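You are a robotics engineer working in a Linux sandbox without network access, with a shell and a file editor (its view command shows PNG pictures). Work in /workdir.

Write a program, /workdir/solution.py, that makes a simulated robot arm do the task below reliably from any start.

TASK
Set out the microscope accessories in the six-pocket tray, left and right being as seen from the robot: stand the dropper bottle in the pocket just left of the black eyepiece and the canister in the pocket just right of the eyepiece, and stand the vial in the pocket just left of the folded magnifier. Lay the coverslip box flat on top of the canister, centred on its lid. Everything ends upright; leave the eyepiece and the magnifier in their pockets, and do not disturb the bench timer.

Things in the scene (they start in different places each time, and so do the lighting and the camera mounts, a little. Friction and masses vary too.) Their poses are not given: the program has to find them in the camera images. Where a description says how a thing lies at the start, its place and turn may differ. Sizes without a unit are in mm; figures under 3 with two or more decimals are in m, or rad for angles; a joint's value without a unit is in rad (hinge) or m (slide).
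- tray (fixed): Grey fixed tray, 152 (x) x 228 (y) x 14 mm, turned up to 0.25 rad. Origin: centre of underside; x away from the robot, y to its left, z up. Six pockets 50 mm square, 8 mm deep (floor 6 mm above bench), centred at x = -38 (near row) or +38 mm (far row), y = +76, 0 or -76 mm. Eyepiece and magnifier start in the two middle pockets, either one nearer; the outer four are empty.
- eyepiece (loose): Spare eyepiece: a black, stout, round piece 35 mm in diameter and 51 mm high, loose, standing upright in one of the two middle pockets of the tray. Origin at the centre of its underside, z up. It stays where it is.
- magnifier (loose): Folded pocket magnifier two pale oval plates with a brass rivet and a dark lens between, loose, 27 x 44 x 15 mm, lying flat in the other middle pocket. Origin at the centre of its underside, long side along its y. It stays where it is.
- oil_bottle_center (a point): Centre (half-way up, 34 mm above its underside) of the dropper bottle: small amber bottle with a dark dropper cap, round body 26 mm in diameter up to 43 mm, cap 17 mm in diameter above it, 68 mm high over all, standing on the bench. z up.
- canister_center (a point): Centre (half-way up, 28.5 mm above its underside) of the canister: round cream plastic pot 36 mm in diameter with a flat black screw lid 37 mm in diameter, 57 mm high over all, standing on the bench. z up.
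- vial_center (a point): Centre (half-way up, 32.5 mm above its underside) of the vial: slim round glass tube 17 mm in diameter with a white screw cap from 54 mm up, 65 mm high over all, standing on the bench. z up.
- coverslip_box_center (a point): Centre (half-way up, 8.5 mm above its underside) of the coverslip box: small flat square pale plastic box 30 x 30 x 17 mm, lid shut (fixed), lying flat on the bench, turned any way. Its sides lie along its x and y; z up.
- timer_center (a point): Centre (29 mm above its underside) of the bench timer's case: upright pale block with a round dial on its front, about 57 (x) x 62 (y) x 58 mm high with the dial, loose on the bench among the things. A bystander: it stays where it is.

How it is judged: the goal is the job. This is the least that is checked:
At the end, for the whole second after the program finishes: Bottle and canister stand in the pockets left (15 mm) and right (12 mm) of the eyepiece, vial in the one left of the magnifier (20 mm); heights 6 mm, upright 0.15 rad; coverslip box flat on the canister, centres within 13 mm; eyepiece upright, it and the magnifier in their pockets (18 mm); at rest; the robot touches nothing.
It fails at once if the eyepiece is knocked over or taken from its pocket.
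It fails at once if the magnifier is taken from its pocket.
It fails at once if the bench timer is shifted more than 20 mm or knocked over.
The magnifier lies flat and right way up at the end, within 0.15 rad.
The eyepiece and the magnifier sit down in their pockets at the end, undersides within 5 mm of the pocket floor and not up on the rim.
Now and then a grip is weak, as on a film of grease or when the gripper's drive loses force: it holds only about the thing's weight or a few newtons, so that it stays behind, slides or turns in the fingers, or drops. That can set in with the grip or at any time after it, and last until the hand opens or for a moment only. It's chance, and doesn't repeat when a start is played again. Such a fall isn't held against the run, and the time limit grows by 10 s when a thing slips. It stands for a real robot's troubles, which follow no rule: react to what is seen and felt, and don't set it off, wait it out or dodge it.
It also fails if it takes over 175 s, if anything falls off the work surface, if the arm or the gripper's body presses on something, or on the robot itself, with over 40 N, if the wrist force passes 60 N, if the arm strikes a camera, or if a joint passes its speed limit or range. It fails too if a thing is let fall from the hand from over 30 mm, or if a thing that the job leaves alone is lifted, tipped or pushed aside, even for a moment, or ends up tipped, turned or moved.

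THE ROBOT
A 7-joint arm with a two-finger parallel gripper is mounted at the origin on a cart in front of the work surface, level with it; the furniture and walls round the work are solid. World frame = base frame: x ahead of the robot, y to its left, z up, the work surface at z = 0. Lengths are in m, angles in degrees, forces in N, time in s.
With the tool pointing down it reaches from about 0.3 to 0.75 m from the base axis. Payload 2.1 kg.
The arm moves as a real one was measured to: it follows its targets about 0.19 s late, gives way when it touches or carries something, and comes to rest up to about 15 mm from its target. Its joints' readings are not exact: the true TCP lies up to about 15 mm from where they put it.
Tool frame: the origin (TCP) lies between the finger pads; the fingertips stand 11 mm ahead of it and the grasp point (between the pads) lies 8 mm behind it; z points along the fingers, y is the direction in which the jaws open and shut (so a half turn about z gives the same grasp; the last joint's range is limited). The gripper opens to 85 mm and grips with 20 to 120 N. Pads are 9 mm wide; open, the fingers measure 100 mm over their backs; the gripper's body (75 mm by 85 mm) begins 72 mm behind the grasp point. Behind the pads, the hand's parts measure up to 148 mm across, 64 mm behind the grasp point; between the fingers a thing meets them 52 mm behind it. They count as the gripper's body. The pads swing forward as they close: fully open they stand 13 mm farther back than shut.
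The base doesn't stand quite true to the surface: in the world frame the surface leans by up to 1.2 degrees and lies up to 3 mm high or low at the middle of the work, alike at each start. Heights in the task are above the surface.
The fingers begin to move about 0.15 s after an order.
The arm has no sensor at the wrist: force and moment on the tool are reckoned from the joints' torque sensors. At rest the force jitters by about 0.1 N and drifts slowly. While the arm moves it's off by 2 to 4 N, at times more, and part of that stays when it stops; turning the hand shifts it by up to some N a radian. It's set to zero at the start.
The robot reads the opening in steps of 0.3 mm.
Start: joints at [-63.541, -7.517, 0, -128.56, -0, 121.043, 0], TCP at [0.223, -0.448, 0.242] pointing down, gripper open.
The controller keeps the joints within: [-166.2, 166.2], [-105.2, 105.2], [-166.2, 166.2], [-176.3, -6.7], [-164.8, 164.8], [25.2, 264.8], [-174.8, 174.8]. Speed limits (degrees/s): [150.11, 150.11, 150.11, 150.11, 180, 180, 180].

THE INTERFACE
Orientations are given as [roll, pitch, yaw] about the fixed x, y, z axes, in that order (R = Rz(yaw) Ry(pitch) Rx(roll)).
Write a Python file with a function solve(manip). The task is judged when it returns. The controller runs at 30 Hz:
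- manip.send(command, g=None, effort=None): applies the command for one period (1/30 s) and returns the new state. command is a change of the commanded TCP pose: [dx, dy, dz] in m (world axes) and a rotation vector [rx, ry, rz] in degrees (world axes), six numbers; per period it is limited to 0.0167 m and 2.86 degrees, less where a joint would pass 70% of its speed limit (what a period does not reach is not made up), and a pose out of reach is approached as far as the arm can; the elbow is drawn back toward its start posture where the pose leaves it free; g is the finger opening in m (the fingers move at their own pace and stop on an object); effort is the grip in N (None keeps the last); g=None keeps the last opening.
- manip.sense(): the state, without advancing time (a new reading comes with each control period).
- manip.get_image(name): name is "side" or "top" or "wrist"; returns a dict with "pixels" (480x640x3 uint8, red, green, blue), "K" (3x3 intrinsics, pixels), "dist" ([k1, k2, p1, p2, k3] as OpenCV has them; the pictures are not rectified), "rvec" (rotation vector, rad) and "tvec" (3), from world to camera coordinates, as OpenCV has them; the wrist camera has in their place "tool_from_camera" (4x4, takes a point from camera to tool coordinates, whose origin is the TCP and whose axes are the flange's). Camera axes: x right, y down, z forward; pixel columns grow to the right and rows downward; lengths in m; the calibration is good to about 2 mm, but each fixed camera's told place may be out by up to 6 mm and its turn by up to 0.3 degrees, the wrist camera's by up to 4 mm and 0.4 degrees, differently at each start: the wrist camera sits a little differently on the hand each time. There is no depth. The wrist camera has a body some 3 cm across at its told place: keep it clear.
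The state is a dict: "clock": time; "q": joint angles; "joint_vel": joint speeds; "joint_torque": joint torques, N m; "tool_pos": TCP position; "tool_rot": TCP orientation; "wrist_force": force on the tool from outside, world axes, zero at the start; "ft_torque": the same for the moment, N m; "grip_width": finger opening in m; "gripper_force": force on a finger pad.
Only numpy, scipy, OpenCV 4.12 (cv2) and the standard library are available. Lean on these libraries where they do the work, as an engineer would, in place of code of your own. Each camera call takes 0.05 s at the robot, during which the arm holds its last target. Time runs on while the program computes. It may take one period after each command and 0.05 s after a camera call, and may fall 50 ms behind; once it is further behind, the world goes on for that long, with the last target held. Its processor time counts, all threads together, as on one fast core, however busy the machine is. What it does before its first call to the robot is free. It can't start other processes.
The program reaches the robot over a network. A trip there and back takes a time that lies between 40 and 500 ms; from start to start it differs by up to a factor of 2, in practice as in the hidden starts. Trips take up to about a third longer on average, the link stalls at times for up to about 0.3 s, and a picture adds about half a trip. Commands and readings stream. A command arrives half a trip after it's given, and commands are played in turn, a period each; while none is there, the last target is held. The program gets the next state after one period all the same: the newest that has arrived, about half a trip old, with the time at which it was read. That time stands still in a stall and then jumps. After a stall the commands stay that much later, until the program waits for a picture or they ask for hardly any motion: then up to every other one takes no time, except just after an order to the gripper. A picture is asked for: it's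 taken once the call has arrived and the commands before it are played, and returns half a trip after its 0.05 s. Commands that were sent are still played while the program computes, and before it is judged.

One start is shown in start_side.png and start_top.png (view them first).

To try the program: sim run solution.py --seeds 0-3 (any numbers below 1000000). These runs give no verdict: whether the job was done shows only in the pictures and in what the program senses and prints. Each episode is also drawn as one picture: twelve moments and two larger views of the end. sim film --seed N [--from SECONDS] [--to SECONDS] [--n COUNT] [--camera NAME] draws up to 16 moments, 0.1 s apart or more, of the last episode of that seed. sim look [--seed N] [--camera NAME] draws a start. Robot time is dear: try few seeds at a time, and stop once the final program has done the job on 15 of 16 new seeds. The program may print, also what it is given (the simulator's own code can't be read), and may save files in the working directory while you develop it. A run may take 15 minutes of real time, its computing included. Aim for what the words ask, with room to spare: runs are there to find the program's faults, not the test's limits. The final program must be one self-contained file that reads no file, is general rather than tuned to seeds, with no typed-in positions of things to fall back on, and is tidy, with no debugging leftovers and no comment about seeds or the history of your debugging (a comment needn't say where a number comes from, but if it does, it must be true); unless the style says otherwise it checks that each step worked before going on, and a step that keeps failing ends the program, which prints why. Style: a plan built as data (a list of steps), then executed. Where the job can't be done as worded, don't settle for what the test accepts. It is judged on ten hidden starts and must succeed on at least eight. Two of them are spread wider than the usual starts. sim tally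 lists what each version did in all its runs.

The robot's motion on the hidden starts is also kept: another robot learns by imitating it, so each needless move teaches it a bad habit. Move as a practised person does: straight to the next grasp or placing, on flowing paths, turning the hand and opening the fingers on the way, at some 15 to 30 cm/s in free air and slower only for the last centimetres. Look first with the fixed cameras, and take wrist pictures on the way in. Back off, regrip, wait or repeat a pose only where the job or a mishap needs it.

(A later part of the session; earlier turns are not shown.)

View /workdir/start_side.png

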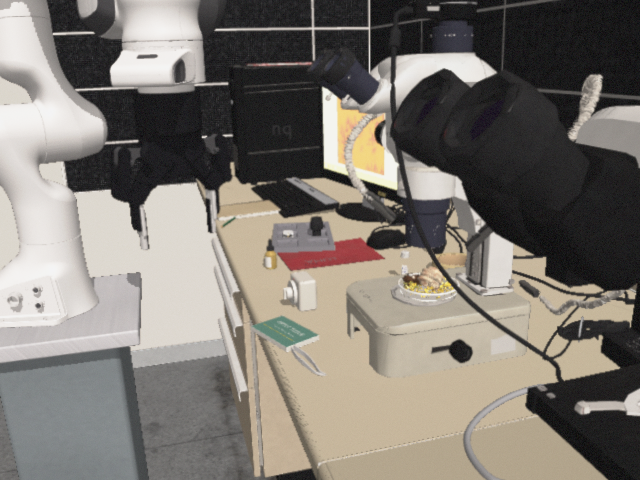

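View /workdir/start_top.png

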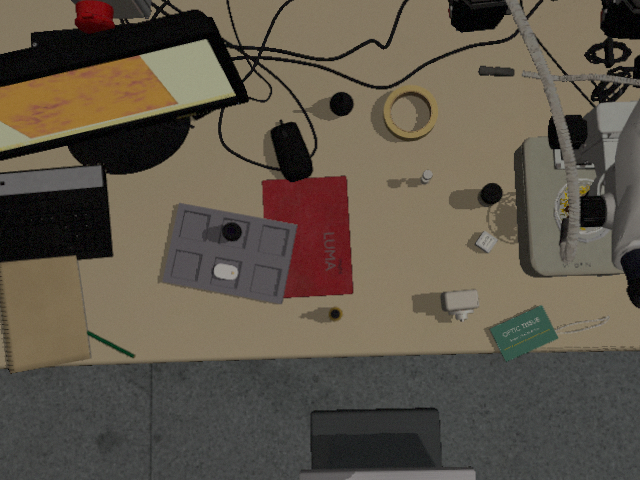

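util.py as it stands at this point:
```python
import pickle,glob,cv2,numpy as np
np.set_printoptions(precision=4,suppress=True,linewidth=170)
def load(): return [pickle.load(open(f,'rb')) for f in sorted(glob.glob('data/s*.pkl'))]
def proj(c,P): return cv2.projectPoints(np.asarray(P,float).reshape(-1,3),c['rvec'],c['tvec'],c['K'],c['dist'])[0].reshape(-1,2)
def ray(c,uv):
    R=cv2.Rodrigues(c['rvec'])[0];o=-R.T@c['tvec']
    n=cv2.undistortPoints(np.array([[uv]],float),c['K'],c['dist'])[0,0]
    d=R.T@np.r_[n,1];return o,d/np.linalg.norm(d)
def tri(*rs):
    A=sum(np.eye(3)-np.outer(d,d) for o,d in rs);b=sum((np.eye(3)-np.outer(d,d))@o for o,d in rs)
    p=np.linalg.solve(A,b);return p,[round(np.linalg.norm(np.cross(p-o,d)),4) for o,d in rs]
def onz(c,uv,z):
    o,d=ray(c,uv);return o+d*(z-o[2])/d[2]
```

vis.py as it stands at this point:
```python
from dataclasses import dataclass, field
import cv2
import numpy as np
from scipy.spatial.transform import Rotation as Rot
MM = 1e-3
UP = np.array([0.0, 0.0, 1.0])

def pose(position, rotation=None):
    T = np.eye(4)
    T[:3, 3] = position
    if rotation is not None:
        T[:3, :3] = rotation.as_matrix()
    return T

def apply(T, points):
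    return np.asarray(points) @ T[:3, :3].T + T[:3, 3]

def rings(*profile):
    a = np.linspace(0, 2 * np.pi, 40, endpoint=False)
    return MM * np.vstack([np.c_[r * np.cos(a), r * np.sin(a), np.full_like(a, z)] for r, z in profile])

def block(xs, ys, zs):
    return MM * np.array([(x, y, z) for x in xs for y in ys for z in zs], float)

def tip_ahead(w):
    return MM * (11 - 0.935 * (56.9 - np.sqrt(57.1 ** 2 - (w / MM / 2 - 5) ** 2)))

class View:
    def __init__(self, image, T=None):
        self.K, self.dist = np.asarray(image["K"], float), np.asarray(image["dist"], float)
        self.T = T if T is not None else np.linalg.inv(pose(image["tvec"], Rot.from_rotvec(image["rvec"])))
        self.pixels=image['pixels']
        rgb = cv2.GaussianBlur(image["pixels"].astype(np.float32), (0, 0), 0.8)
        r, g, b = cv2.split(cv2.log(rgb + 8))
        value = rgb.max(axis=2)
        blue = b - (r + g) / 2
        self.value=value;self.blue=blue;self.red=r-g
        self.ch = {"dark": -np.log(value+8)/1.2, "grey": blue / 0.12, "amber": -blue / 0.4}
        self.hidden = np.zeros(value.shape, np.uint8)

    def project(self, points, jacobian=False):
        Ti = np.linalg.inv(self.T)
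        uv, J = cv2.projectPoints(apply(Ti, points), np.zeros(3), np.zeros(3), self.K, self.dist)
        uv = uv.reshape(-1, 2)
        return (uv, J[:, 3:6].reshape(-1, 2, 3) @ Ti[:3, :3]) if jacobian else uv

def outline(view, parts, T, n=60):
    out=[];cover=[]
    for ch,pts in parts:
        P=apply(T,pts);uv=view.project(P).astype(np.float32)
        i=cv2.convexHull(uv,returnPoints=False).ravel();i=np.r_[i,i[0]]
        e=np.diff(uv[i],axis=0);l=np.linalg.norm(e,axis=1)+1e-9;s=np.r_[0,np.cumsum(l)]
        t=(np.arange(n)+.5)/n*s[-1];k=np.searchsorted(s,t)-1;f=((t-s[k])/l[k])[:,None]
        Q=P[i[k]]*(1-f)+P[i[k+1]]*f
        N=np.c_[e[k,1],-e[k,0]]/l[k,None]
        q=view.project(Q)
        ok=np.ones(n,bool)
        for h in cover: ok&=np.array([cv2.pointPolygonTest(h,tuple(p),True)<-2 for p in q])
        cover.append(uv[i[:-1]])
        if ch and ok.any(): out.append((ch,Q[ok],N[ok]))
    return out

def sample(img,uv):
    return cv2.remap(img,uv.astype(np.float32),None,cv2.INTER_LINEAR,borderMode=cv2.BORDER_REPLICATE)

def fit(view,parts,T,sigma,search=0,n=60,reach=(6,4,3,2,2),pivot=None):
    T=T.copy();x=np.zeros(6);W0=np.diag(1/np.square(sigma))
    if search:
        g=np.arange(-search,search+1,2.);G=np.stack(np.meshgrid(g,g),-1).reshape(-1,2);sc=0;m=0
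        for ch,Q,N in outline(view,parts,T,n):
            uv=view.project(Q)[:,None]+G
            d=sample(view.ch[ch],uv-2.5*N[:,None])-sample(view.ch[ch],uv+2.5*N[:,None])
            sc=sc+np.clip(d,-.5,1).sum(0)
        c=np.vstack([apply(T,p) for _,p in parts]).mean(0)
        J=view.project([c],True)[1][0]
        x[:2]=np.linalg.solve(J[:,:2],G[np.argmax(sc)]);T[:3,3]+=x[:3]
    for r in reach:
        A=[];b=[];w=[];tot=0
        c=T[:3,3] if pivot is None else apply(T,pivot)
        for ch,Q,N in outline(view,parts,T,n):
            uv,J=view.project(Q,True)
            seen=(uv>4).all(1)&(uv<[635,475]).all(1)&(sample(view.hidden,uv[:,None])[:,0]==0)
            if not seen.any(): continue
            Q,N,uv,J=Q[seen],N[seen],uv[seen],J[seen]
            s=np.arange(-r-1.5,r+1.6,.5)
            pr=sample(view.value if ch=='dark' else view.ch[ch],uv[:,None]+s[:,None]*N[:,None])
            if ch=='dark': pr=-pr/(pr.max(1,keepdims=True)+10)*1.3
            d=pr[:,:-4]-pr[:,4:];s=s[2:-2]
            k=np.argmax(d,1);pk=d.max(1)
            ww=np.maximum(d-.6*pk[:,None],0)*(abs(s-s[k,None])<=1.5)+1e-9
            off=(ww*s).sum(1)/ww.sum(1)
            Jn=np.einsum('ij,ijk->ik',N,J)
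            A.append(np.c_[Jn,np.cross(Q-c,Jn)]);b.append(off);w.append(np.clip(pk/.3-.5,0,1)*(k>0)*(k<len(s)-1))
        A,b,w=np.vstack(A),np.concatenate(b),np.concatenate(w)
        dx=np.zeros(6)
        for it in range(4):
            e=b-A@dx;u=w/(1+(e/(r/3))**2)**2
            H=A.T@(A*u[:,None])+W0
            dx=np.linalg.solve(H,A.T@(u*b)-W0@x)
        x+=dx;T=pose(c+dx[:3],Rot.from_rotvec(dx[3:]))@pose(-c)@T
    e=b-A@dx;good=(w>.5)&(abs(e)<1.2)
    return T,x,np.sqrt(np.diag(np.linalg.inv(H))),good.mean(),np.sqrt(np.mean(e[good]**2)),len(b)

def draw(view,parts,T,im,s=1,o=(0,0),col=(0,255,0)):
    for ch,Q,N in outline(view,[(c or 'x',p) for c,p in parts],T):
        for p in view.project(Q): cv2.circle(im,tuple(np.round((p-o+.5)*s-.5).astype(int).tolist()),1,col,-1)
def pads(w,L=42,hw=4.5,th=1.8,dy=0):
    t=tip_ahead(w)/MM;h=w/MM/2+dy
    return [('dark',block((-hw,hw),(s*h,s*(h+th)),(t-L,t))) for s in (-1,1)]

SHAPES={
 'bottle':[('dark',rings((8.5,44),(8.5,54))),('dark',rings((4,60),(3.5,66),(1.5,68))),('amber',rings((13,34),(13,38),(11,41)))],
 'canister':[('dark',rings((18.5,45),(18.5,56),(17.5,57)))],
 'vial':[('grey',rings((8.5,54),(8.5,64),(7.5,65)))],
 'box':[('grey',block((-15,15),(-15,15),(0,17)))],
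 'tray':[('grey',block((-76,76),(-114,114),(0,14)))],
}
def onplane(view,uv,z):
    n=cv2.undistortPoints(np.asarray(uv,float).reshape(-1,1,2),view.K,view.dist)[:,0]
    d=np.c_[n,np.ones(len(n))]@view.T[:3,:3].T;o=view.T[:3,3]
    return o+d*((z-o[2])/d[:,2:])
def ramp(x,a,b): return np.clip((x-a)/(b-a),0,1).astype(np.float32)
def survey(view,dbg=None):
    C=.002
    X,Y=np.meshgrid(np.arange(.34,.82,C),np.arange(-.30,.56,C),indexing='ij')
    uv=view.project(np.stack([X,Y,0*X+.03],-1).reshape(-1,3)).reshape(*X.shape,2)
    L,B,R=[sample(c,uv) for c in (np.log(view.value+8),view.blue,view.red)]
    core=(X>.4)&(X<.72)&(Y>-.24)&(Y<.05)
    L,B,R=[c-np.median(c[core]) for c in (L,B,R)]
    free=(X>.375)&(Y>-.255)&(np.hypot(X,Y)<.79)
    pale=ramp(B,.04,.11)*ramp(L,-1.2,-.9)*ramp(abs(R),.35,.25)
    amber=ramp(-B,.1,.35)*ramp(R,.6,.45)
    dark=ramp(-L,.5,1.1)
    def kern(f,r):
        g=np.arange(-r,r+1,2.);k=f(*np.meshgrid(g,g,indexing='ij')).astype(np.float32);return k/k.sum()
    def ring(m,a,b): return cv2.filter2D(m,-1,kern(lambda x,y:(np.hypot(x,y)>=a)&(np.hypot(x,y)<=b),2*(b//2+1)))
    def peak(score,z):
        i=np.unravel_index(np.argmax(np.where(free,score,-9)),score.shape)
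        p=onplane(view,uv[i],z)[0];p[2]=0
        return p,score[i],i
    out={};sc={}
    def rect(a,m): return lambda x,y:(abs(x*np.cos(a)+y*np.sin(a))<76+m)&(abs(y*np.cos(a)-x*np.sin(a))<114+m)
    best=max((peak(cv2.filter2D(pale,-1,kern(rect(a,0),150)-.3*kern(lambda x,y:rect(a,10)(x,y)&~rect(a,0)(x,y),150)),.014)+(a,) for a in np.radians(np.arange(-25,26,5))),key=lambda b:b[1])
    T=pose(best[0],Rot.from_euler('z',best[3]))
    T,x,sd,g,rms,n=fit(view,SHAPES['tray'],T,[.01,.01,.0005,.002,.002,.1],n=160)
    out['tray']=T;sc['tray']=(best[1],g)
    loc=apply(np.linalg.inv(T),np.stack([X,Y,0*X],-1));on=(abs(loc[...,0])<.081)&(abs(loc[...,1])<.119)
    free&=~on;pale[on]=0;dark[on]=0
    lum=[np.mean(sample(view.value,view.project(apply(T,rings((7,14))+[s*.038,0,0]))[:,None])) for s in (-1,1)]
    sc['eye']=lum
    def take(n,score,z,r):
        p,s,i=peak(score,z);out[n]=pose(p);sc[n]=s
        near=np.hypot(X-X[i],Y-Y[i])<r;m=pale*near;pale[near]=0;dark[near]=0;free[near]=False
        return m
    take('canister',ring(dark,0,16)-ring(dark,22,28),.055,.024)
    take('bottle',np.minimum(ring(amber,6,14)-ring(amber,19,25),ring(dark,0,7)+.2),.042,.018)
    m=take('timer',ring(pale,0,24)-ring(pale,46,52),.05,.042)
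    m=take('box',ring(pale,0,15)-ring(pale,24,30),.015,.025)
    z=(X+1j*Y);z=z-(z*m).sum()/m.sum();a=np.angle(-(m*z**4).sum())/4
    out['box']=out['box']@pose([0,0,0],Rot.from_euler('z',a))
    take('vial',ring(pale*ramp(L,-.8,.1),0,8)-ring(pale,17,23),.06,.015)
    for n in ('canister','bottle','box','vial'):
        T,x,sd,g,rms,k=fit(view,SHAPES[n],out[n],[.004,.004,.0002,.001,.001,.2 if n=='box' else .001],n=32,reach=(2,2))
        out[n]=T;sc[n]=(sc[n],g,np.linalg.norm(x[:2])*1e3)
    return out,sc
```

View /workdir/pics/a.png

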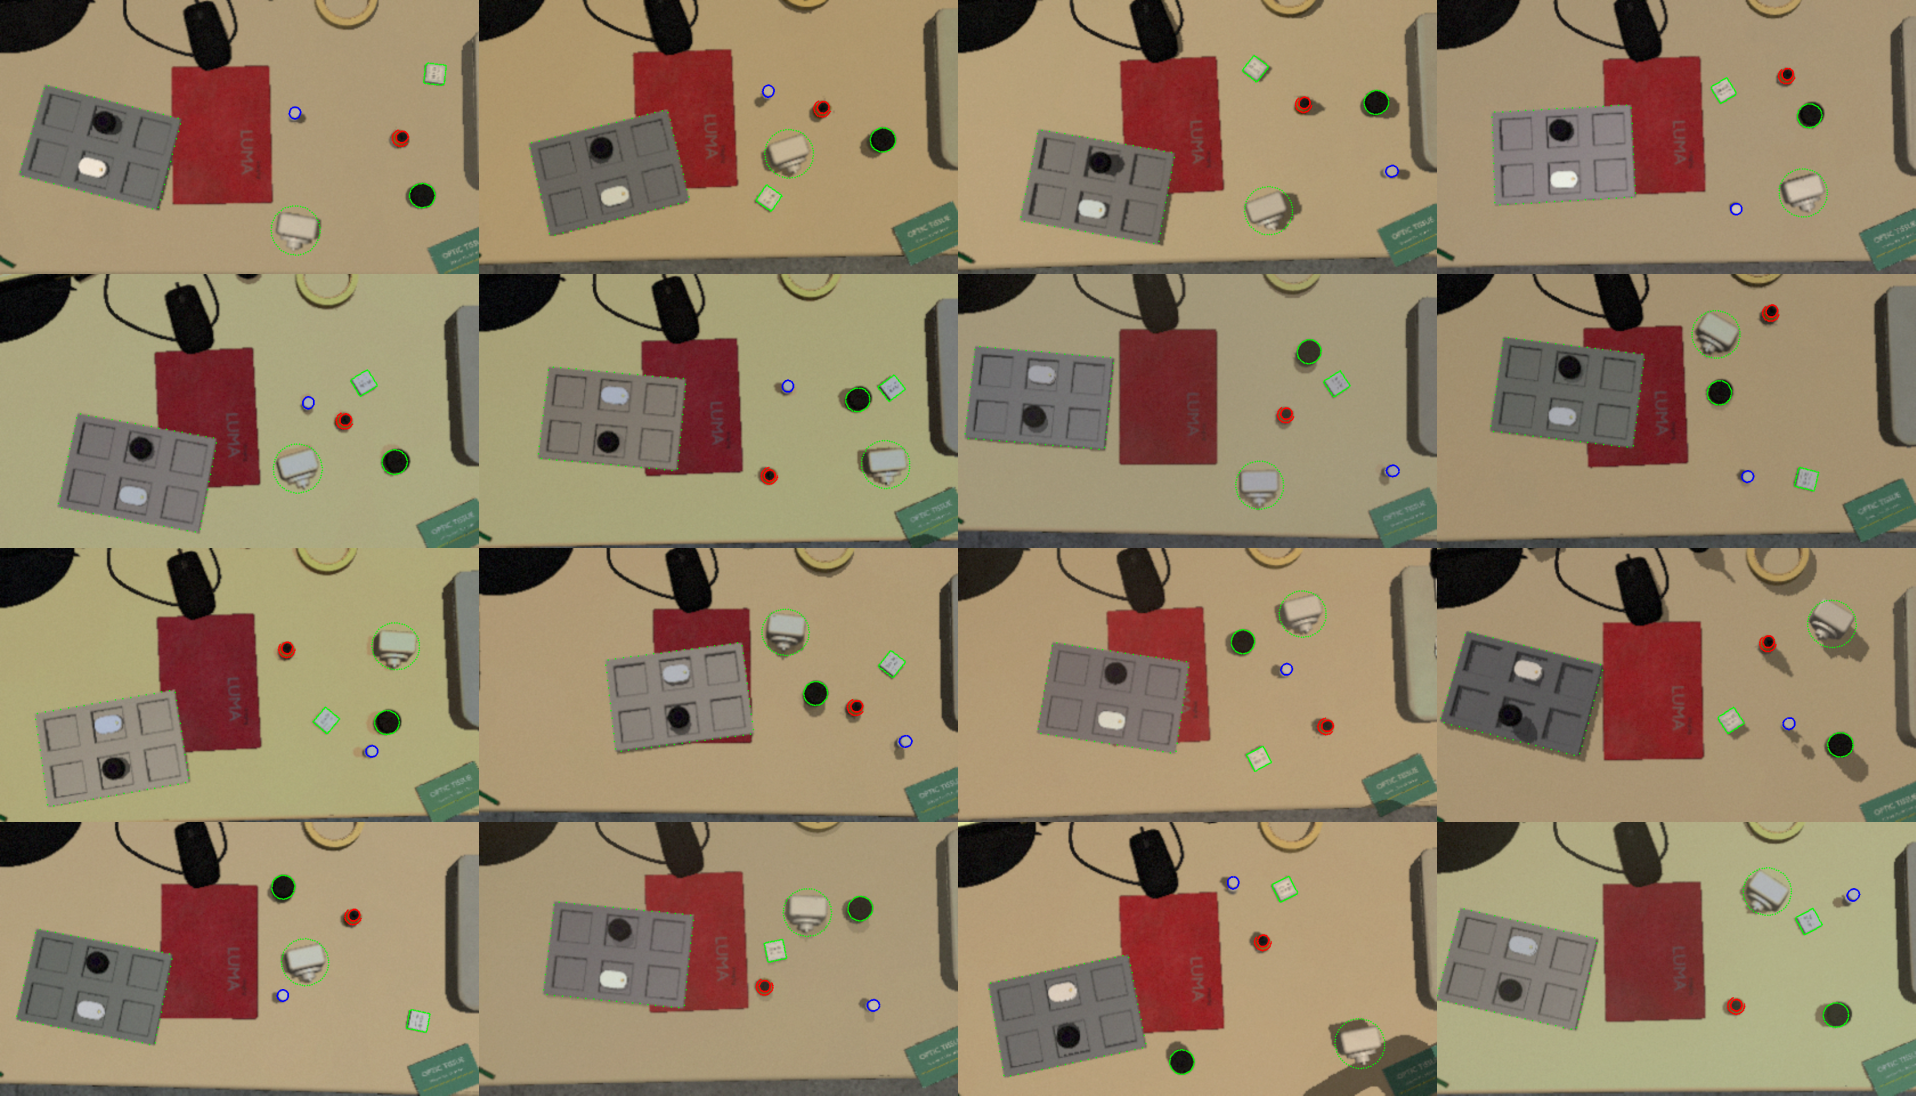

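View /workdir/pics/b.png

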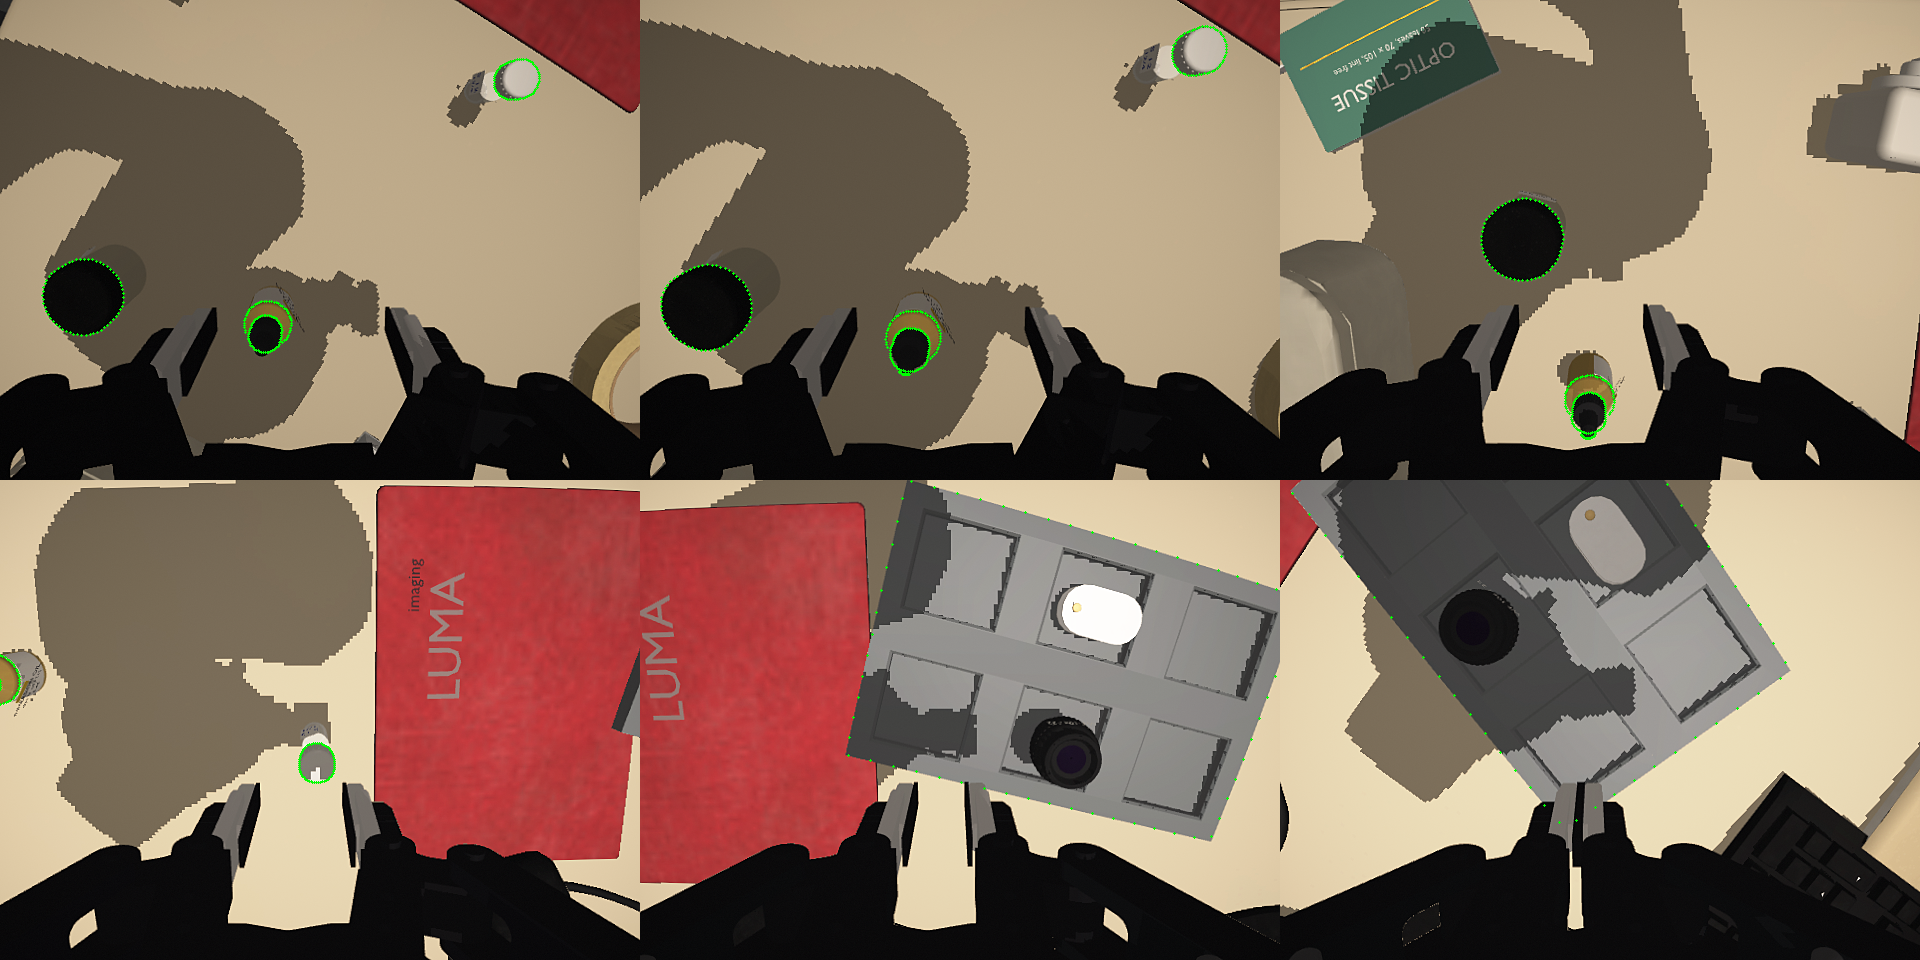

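```bash
cd /workdir; cat > t2.py <<'E'
from util import *
from vis import *
from scipy.optimize import minimize
D=load()
log,pics=pickle.load(open('data/ex1.pkl','rb'))
W=[p for p in pics if p[0]=='wrist']
V=[(View(p[4],p[4]['tool_from_camera']),p[3]['grip_width']) for p in W if p[3]['grip_width']>.01]
VS=[View(d['wrist'],d['wrist']['tool_from_camera']) for d in D]
def f(v,w,**k): return fit(v,pads(w,**k),np.eye(4),[.003]*3+[.004]*3,search=20,pivot=v.T[:3,3])
for k in [dict(),dict(dy=-.2),dict(dy=-.4),dict(dy=-.2,th=2.1),dict(dy=-.2,th=1.5),dict(dy=-.2,hw=4.75),dict(dy=-.2,hw=4.25),dict(dy=-.2,L=41),dict(dy=-.2,L=43)]:
    r=[f(v,w,**k) for v,w in V];r2=[f(v,.08526,**k) for v in VS]
    print(k,np.round([x[0][0,3]*1e3 for x in r],1),np.round([x[0][2,3]*1e3 for x in r],1),np.mean([x[3:5] for x in r],0),np.mean([x[0][:3,3] for x in r2],0)*1e3,np.mean([x[3:5] for x in r2],0))
DH=[(0,.333,0),(0,0,-90),(0,.316,90),(.0825,0,90),(-.0825,.384,-90),(0,0,90),(.088,0,90)]
def fk(q):
    T=np.eye(4)
    for (a,d,al),t in zip(DH,q): T=T@pose([a,0,0],Rot.from_euler('x',al,degrees=True))@pose([0,0,d],Rot.from_euler('z',t,degrees=True))
    return T
for i in (0,200,600,700):
    s=log[i][2];print(s['q'],(np.linalg.inv(fk(s['q']))@pose(s['tool_pos'],Rot.from_euler('xyz',s['tool_rot'],degrees=True)))[:3].ravel())
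E
python3 t2.py
```

```text
{} [2.1 2.2 2.5 2.5 3.  3.4 4.3 2.3] [-3.3 -3.3 -2.2 -2.2 -1.7 -0.6  0.4 -3.1] [0.8615 0.5565] [ 0.6776  0.5589 -1.966 ] [0.7583 0.5862]
{'dy': -0.2} [1.8 1.8 1.9 2.  2.5 2.6 3.3 2. ] [-3.8 -3.8 -2.9 -2.8 -2.8 -2.  -1.2 -3.6] [0.8156 0.5683] [ 0.4173  0.5101 -2.5122] [0.6995 0.563 ]
{'dy': -0.4} [1.5 1.5 1.5 1.5 2.  1.8 1.6 1.7] [-4.2 -4.3 -3.7 -3.7 -3.8 -3.4 -2.5 -4.2] [0.751  0.5332] [ 0.044   0.4478 -2.4571] [0.6042 0.4571]
{'dy': -0.2, 'th': 2.1} [2.1 2.1 3.  3.  3.3 3.8 5.3 2.7] [-2.7 -2.6 -2.1 -2.1 -1.3  0.3  2.1 -2.9] [0.576  0.3301] [ 0.6463  0.5432 -2.0826] [0.5516 0.2643]
{'dy': -0.2, 'th': 1.5} [1.6 1.6 1.6 1.6 1.5 1.4 1.3 1.7] [-2.5 -2.4 -4.2 -4.3 -4.1 -4.1 -4.7 -2.1] [0.9198 0.3395] [ 0.0189  0.4804 -2.009 ] [0.8198 0.343 ]
{'dy': -0.2, 'hw': 4.75} [1.8 1.9 2.6 2.6 2.8 2.8 3.5 1.9] [-3.2 -3.2 -3.1 -3.1 -2.7 -1.7 -0.7 -2.9] [0.5948 0.3429] [ 0.3867  0.4581 -2.3967] [0.5177 0.3332]
{'dy': -0.2, 'hw': 4.25} [1.8 1.8 2.  2.  2.1 1.7 2.1 1.9] [-3.8 -3.8 -3.1 -3.1 -2.7 -1.8 -0.4 -3.6] [0.9219 0.4205] [ 0.2115  0.5346 -2.8129] [0.8688 0.3209]
{'dy': -0.2, 'L': 41} [1.8 1.9 2.3 2.3 2.5 1.4 3.3 1.9] [-2.6 -2.5 -4.1 -4.1 -3.5 -3.  -2.3 -2.2] [0.7719 0.5872] [ 0.3723  0.5094 -2.2911] [0.6484 0.5497]
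{'dy': -0.2, 'L': 43} [1.8 1.9 2.3 2.3 2.5 2.6 2.7 1.9] [-2.8 -2.7 -2.2 -2.2 -1.8 -1.2  0.5 -2.6] [0.8073 0.5449] [ 0.3662  0.5385 -2.1826] [0.7589 0.5187]
[ -63.5411   -7.3733    0.0004 -128.5467   -0.0001  121.0369    0.0001] [ 1.     -0.      0.      0.      0.      1.     -0.     -0.      0.      0.      1.      0.2874]
[ -17.1489   18.5436    5.5063 -117.7292   -2.7051  135.3339   49.3542] [ 1.     -0.     -0.     -0.      0.      1.     -0.     -0.      0.      0.      1.      0.2874]
[  15.9889   23.9879    7.0534 -104.5659   -2.6348  129.0038   23.5633] [ 1.     -0.     -0.     -0.      0.      1.     -0.     -0.      0.      0.      1.      0.2874]
[ 31.6987  37.2572   2.3662 -84.6304  -1.8931 121.2645  16.1255] [ 1.     -0.     -0.     -0.      0.      1.     -0.     -0.      0.      0.      1.      0.2874]
```

```bash
cd /workdir; cat > t2.py <<'E'
from util import *
from vis import *
from scipy.optimize import minimize
D=load()
log,pics=pickle.load(open('data/ex1.pkl','rb'))
W=[p for p in pics if p[0]=='wrist']
V=[(View(p[4],p[4]['tool_from_camera']),p[3]['grip_width']) for p in W if p[3]['grip_width']>.01]
VS=[(View(d['wrist'],d['wrist']['tool_from_camera']),.08526) for d in D]
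A=V+VS
def f(v,w,k,T=None): return fit(v,pads(w,*k),np.eye(4),[.003]*3+[.004]*3,search=20,pivot=v.T[:3,3])
def cost(k):
    r=[f(v,w,k) for v,w in A[2:14]]
    return np.mean([x[3]*x[4]**2+(1-x[3])*1.0 for x in r])+.1*np.var([x[0][2,3]*1e3 for x in r[:6]])
k0=np.array([42.3,4.3,1.5,-.1])
k=minimize(cost,k0,method='Nelder-Mead',options=dict(maxfev=70,initial_simplex=np.vstack([k0,k0+np.diag([.5,.15,.15,.15])]))).x
r=[f(v,w,k) for v,w in A]
print(k,np.array([x[0][:3,3]*1e3 for x in r]).T.round(1),np.mean([x[3:5] for x in r],0),np.mean([x[0][:3,3] for x in r[8:]],0)*1e3)
TC=np.linalg.inv(r[0][0])@V[0][0].T
o,_=survey(View(pics[0][4]))
WV=[View(w,pose(s['tool_pos'],Rot.from_euler('xyz',s['tool_rot'],degrees=True))@TC) for _,i,a,s,w in W]
def B(k): return [('dark',rings((k[0],k[1]),(k[0],k[2]))),('dark',rings((k[3],60),(k[3],68-k[3]),(k[3]*.7,68-k[3]*.3))),('amber',rings((13,k[4]),(13,k[5])))]
def g(k): return [fit(WV[i],B(k),pose([0,-.009,0])@o['bottle'],[.01,.01,.01,.005,.005,.001],search=10) for i in (2,3,4)]
def cost(k):
    r=g(k);return np.mean([x[3]*x[4]**2+(1-x[3])*1.0 for x in r])+.01*np.mean([(x[1][2]*1e3)**2 for x in r])
k0=np.array([8.5,44,53,3.5,33,37])
k=minimize(cost,k0,method='Nelder-Mead',options=dict(maxfev=150,initial_simplex=np.vstack([k0,k0+np.diag([-.3,1.5,1.5,.3,1.5,1.5])]))).x
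print(k);ims=[]
for i,x in zip((2,3,4),g(k)):
    print(x[1][:3]*1e3,x[3:]);c=WV[i].project(apply(x[0],[[0,0,.04]]))[0].astype(int)-60
    im=cv2.resize(WV[i].pixels[c[1]:c[1]+120,c[0]:c[0]+120,::-1],None,fx=5,fy=5);draw(WV[i],B(k)+[('x',rings((13,0),(13,30)))],x[0],im,5,c);ims.append(im)
cv2.imwrite('pics/a.png',np.hstack(ims))
E
python3 t2.py
```

View /workdir/pics/a.png

```text
[44.5031  4.3998  1.4104 -0.0148] [[ 1.8  1.8  1.9  1.9  1.9  1.9  2.   1.9  1.8  1.2  2.5 -0.5 -1.2 -3.3 -0.2 -0.1  0.6 -0.4  1.8  2.7 -1.6 -0.3  1.3 -0.8]
 [-0.7 -0.7 -0.7 -0.7 -0.7 -0.7 -0.7 -0.7 -0.7  3.1 -0.2  0.3  0.4 -0.6 -0.8  1.5  1.7 -1.2  3.  -0.8  0.8 -1.6 -0.5  4.1]
 [-1.9 -1.8 -1.5 -1.5 -1.4 -1.4 -1.2 -1.6 -1.9 -1.4 -0.1 -2.5  2.3  0.8 -3.6 -1.7 -1.6 -1.8  1.2  0.7 -3.3 -2.5 -1.4 -3.3]] [0.9538 0.1712] [ 0.2078  0.5331 -1.2496]
[ 8.4456 45.8031 52.7427  3.7199 34.8666 35.2034]
[ 0.8079 -0.7013 -1.4786] (np.float64(0.8962264150943396), np.float64(0.2792786842125528), 106)
[ 0.7607  0.6775 -1.3011] (np.float64(0.8173913043478261), np.float64(0.28521985959008617), 115)
[-1.357  -0.3672 -0.5085] (np.float64(0.6532258064516129), np.float64(0.32706256783093157), 124)
```

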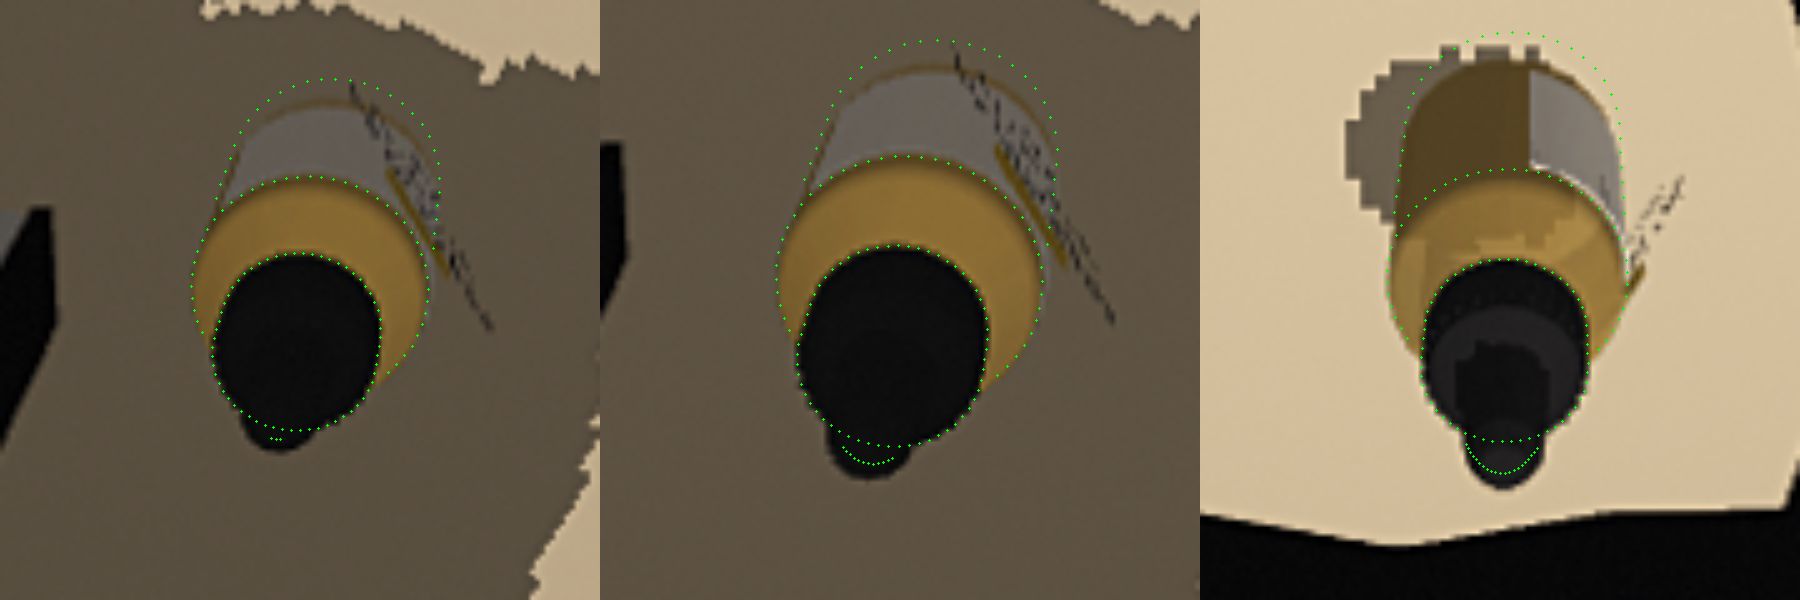

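```bash
cd /workdir; sed -i 's/L=42,hw=4.5,th=1.8/L=44.5,hw=4.4,th=1.4/' vis.py; cat > t2.py <<'E'
from util import *
from vis import *
from scipy.optimize import minimize
log,pics=pickle.load(open('data/ex1.pkl','rb'))
W=[p for p in pics if p[0]=='wrist'];w=W[0][4];v=View(w,w['tool_from_camera'])
TC=np.linalg.inv(fit(v,pads(.08526),np.eye(4),[.003]*3+[.004]*3,search=20,pivot=v.T[:3,3])[0])@v.T
o,_=survey(View(pics[0][4]))
WV=[View(w,pose(s['tool_pos'],Rot.from_euler('xyz',s['tool_rot'],degrees=True))@TC) for _,i,a,s,w in W]
for n in ('canister','vial','tray'):
  for i in (1,2,3,4,5,6,7,8):
    uv=WV[i].project([o[n][:3,3]])[0]
    if 20<uv[0]<620 and 20<uv[1]<400: x=fit(WV[i],SHAPES[n],o[n],[.01,.01,.01,.005,.005,.01],search=36);print(n,i,x[1][:3]*1e3,x[3:])
def B(k): return [('dark',rings((k[0],43),(k[0],k[1]))),('dark',rings((k[2],60),(k[2],66),(k[2]*.75,68))),('amber',rings((k[3],k[4]),(k[3],k[4]+1)))]
def g(k): return [fit(WV[i],B(k),pose([0,-.009,0])@o['bottle'],[.01,.01,.01,.005,.005,.001],search=10) for i in (2,3,4)]
def cost(k):
    r=g(k);return np.mean([x[3]*x[4]**2+(1-x[3])*1.0 for x in r])+.01*np.mean([(x[1][2]*1e3)**2 for x in r])
k0=np.array([8.5,50,3.7,13,31.5])
k=minimize(cost,k0,method='Nelder-Mead',options=dict(maxfev=150,initial_simplex=np.vstack([k0,k0+np.diag([.1,1,.3,.2,1])]))).x
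print(k);ims=[]
for i,x in zip((2,3,4),g(k)):
    print(x[1][:3]*1e3,x[3:]);c=WV[i].project(apply(x[0],[[0,0,.04]]))[0].astype(int)-60
    im=cv2.resize(WV[i].pixels[c[1]:c[1]+120,c[0]:c[0]+120,::-1],None,fx=5,fy=5);draw(WV[i],B(k)+[('x',rings((13,0),(13,30)))],x[0],im,5,c);ims.append(im)
cv2.imwrite('pics/a.png',np.hstack(ims))
E
python3 t2.py
```

View /workdir/pics/a.png

```text
canister 1 [-2.5445 -9.8584  3.2875] (np.float64(0.9833333333333333), np.float64(0.22015050496405927), 60)
canister 2 [ 2.8109 -8.3079  2.1096] (np.float64(1.0), np.float64(0.31992985594559525), 60)
canister 3 [ 3.2099 -6.7211  2.2561] (np.float64(1.0), np.float64(0.44990975052385895), 60)
canister 4 [  0.3563 -10.0164  -1.0577] (np.float64(1.0), np.float64(0.2477658655026433), 60)
vial 2 [  0.2702 -10.0188  -1.4639] (np.float64(0.8166666666666667), np.float64(0.24676015465518375), 60)
vial 3 [ 0.1915 -8.7344 -1.3699] (np.float64(0.8333333333333334), np.float64(0.3229560527622995), 60)
vial 5 [ 2.8282 -8.462  -1.9893] (np.float64(0.7666666666666667), np.float64(0.26463805687052655), 60)
tray 6 [ 5.5032 -7.7141  1.2555] (np.float64(0.9433962264150944), np.float64(0.3036187477732158), 53)
tray 7 [ 6.7136 -7.1397  2.8483] (np.float64(0.8974358974358975), np.float64(0.3367284568248662), 39)
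tray 8 [ 5.8025 -5.7294  3.2007] (np.float64(0.6041666666666666), np.float64(0.25965917500197566), 48)
[ 8.4168 50.6283  3.3124 12.9317 31.9852]
[ 0.9834 -1.2325 -0.2308] (np.float64(0.9338842975206612), np.float64(0.25069208479897154), 121)
[0.9577 0.1732 0.0692] (np.float64(0.928), np.float64(0.28721188302715783), 125)
[ 0.2311 -0.4491 -0.6565] (np.float64(0.823076923076923), np.float64(0.37490469300817), 130)
```

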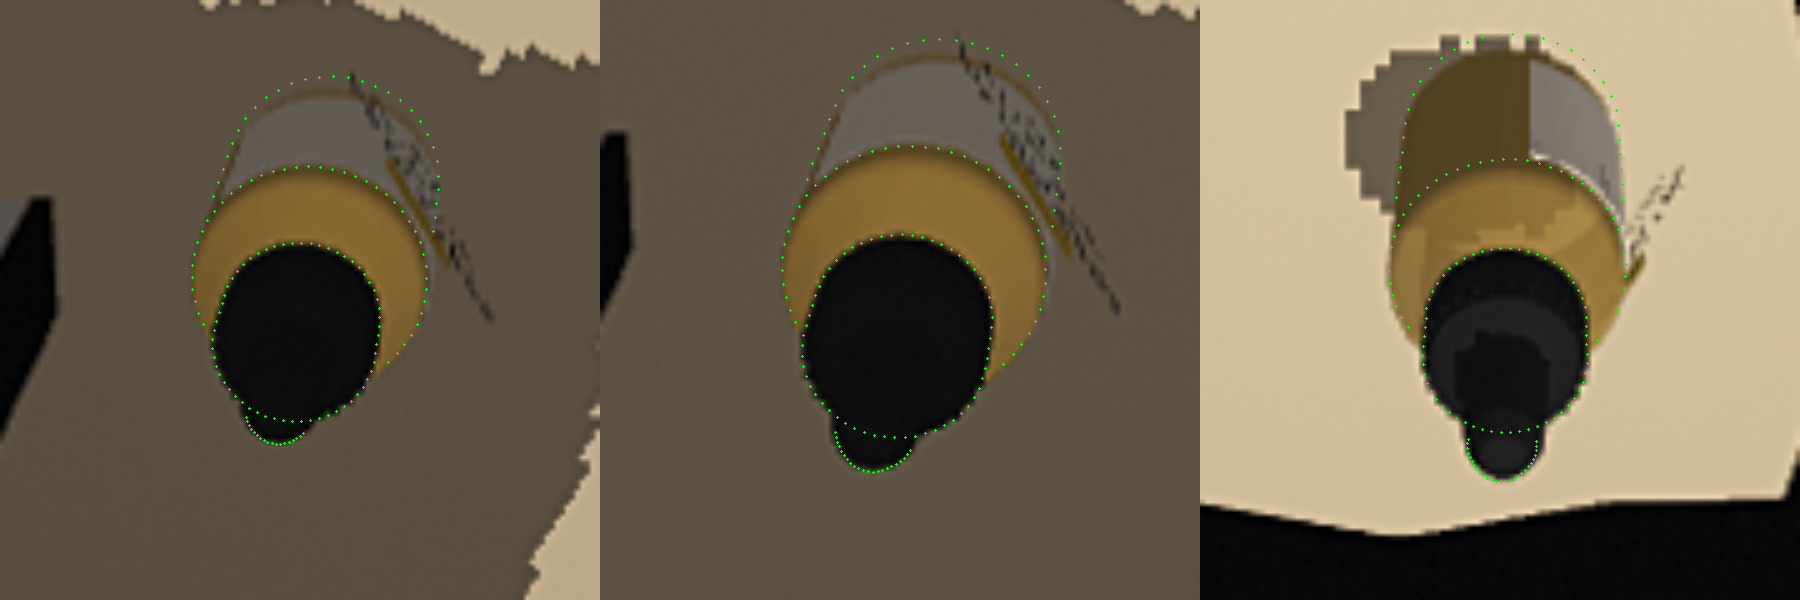

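```bash
cd /workdir; python3 - <<'E'
from util import *
from scipy.optimize import least_squares
log,pics=pickle.load(open('data/ex1.pkl','rb'))
print([(n,round(b['clock']-a['clock'],3)) for n,i,a,b,_ in pics])
P=np.array([l[0] for l in log]);M=np.array([l[2]['tool_pos'] for l in log]);C=np.array([l[2]['clock'] for l in log])
print(np.round(np.diff(C)[:60],3))
for a,b in [(0,86),(86,154),(154,190),(403,468),(468,533),(533,607),(607,669)]:
    def res(k):
        t=np.arange(b-a);U=np.stack([np.interp(t-k[0],t,P[a:b,j]) for j in range(3)],1);y=U[0].copy();v=0*y;Y=[]
        for u in U:
            for _ in range(4): v+=(k[1]**2*(u-y)-2*k[2]*k[1]*v)/120;y=y+v/120
            Y.append(y)
        e=M[a:b]-Y;return (e-e.mean(0)).ravel()*1e3
    r=least_squares(res,[4,10,.9]);print(a,r.x,2*r.x[2]/r.x[1],np.std(r.fun))
E
```

```text
[('top', 0.192), ('side', 0.275), ('wrist', 0.275), ('wrist', 0.275), ('wrist', 0.267), ('side', 0.267), ('top', 0.267), ('wrist', 0.283), ('wrist', 0.317), ('side', 0.275), ('wrist', 0.275), ('wrist', 0.267), ('top', 0.275), ('side', 0.258), ('wrist', 0.267), ('wrist', 0.45)]
[0.033 0.033 0.025 0.042 0.033 0.033 0.033 0.025 0.042 0.033 0.033 0.033 0.033 0.033 0.033 0.033 0.033 0.033 0.033 0.033 0.033 0.025 0.042 0.033 0.033 0.033 0.025 0.042
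 0.033 0.025 0.042 0.033 0.025 0.042 0.033 0.033 0.033 0.033 0.033 0.025 0.042 0.033 0.033 0.033 0.033 0.033 0.025 0.033 0.042 0.025 0.042 0.033 0.033 0.033 0.033 0.025
 0.042 0.033 0.033 0.033]
0 [10.7204 27.6808 -0.0075] -0.0005385118740870424 2.2006361315644742
86 [ 9.0001 24.8748  1.4138] 0.11367194214543433 1.5540969002159135
154 [ 8.6707 12.3237  0.768 ] 0.12463041750505494 0.2688860389558392
403 [ 8.8521 39.8278  2.6678] 0.13396819431887927 1.6002300117565738
468 [ 9.0001 12.1478  0.3663] 0.06030718072478929 2.5734592460908954
533 [ 7.0926 10.7256  0.5637] 0.1051214642727533 1.1696914039885309
607 [6.1082 8.8986 0.6732] 0.15131202925173645 1.8866534665778965
```

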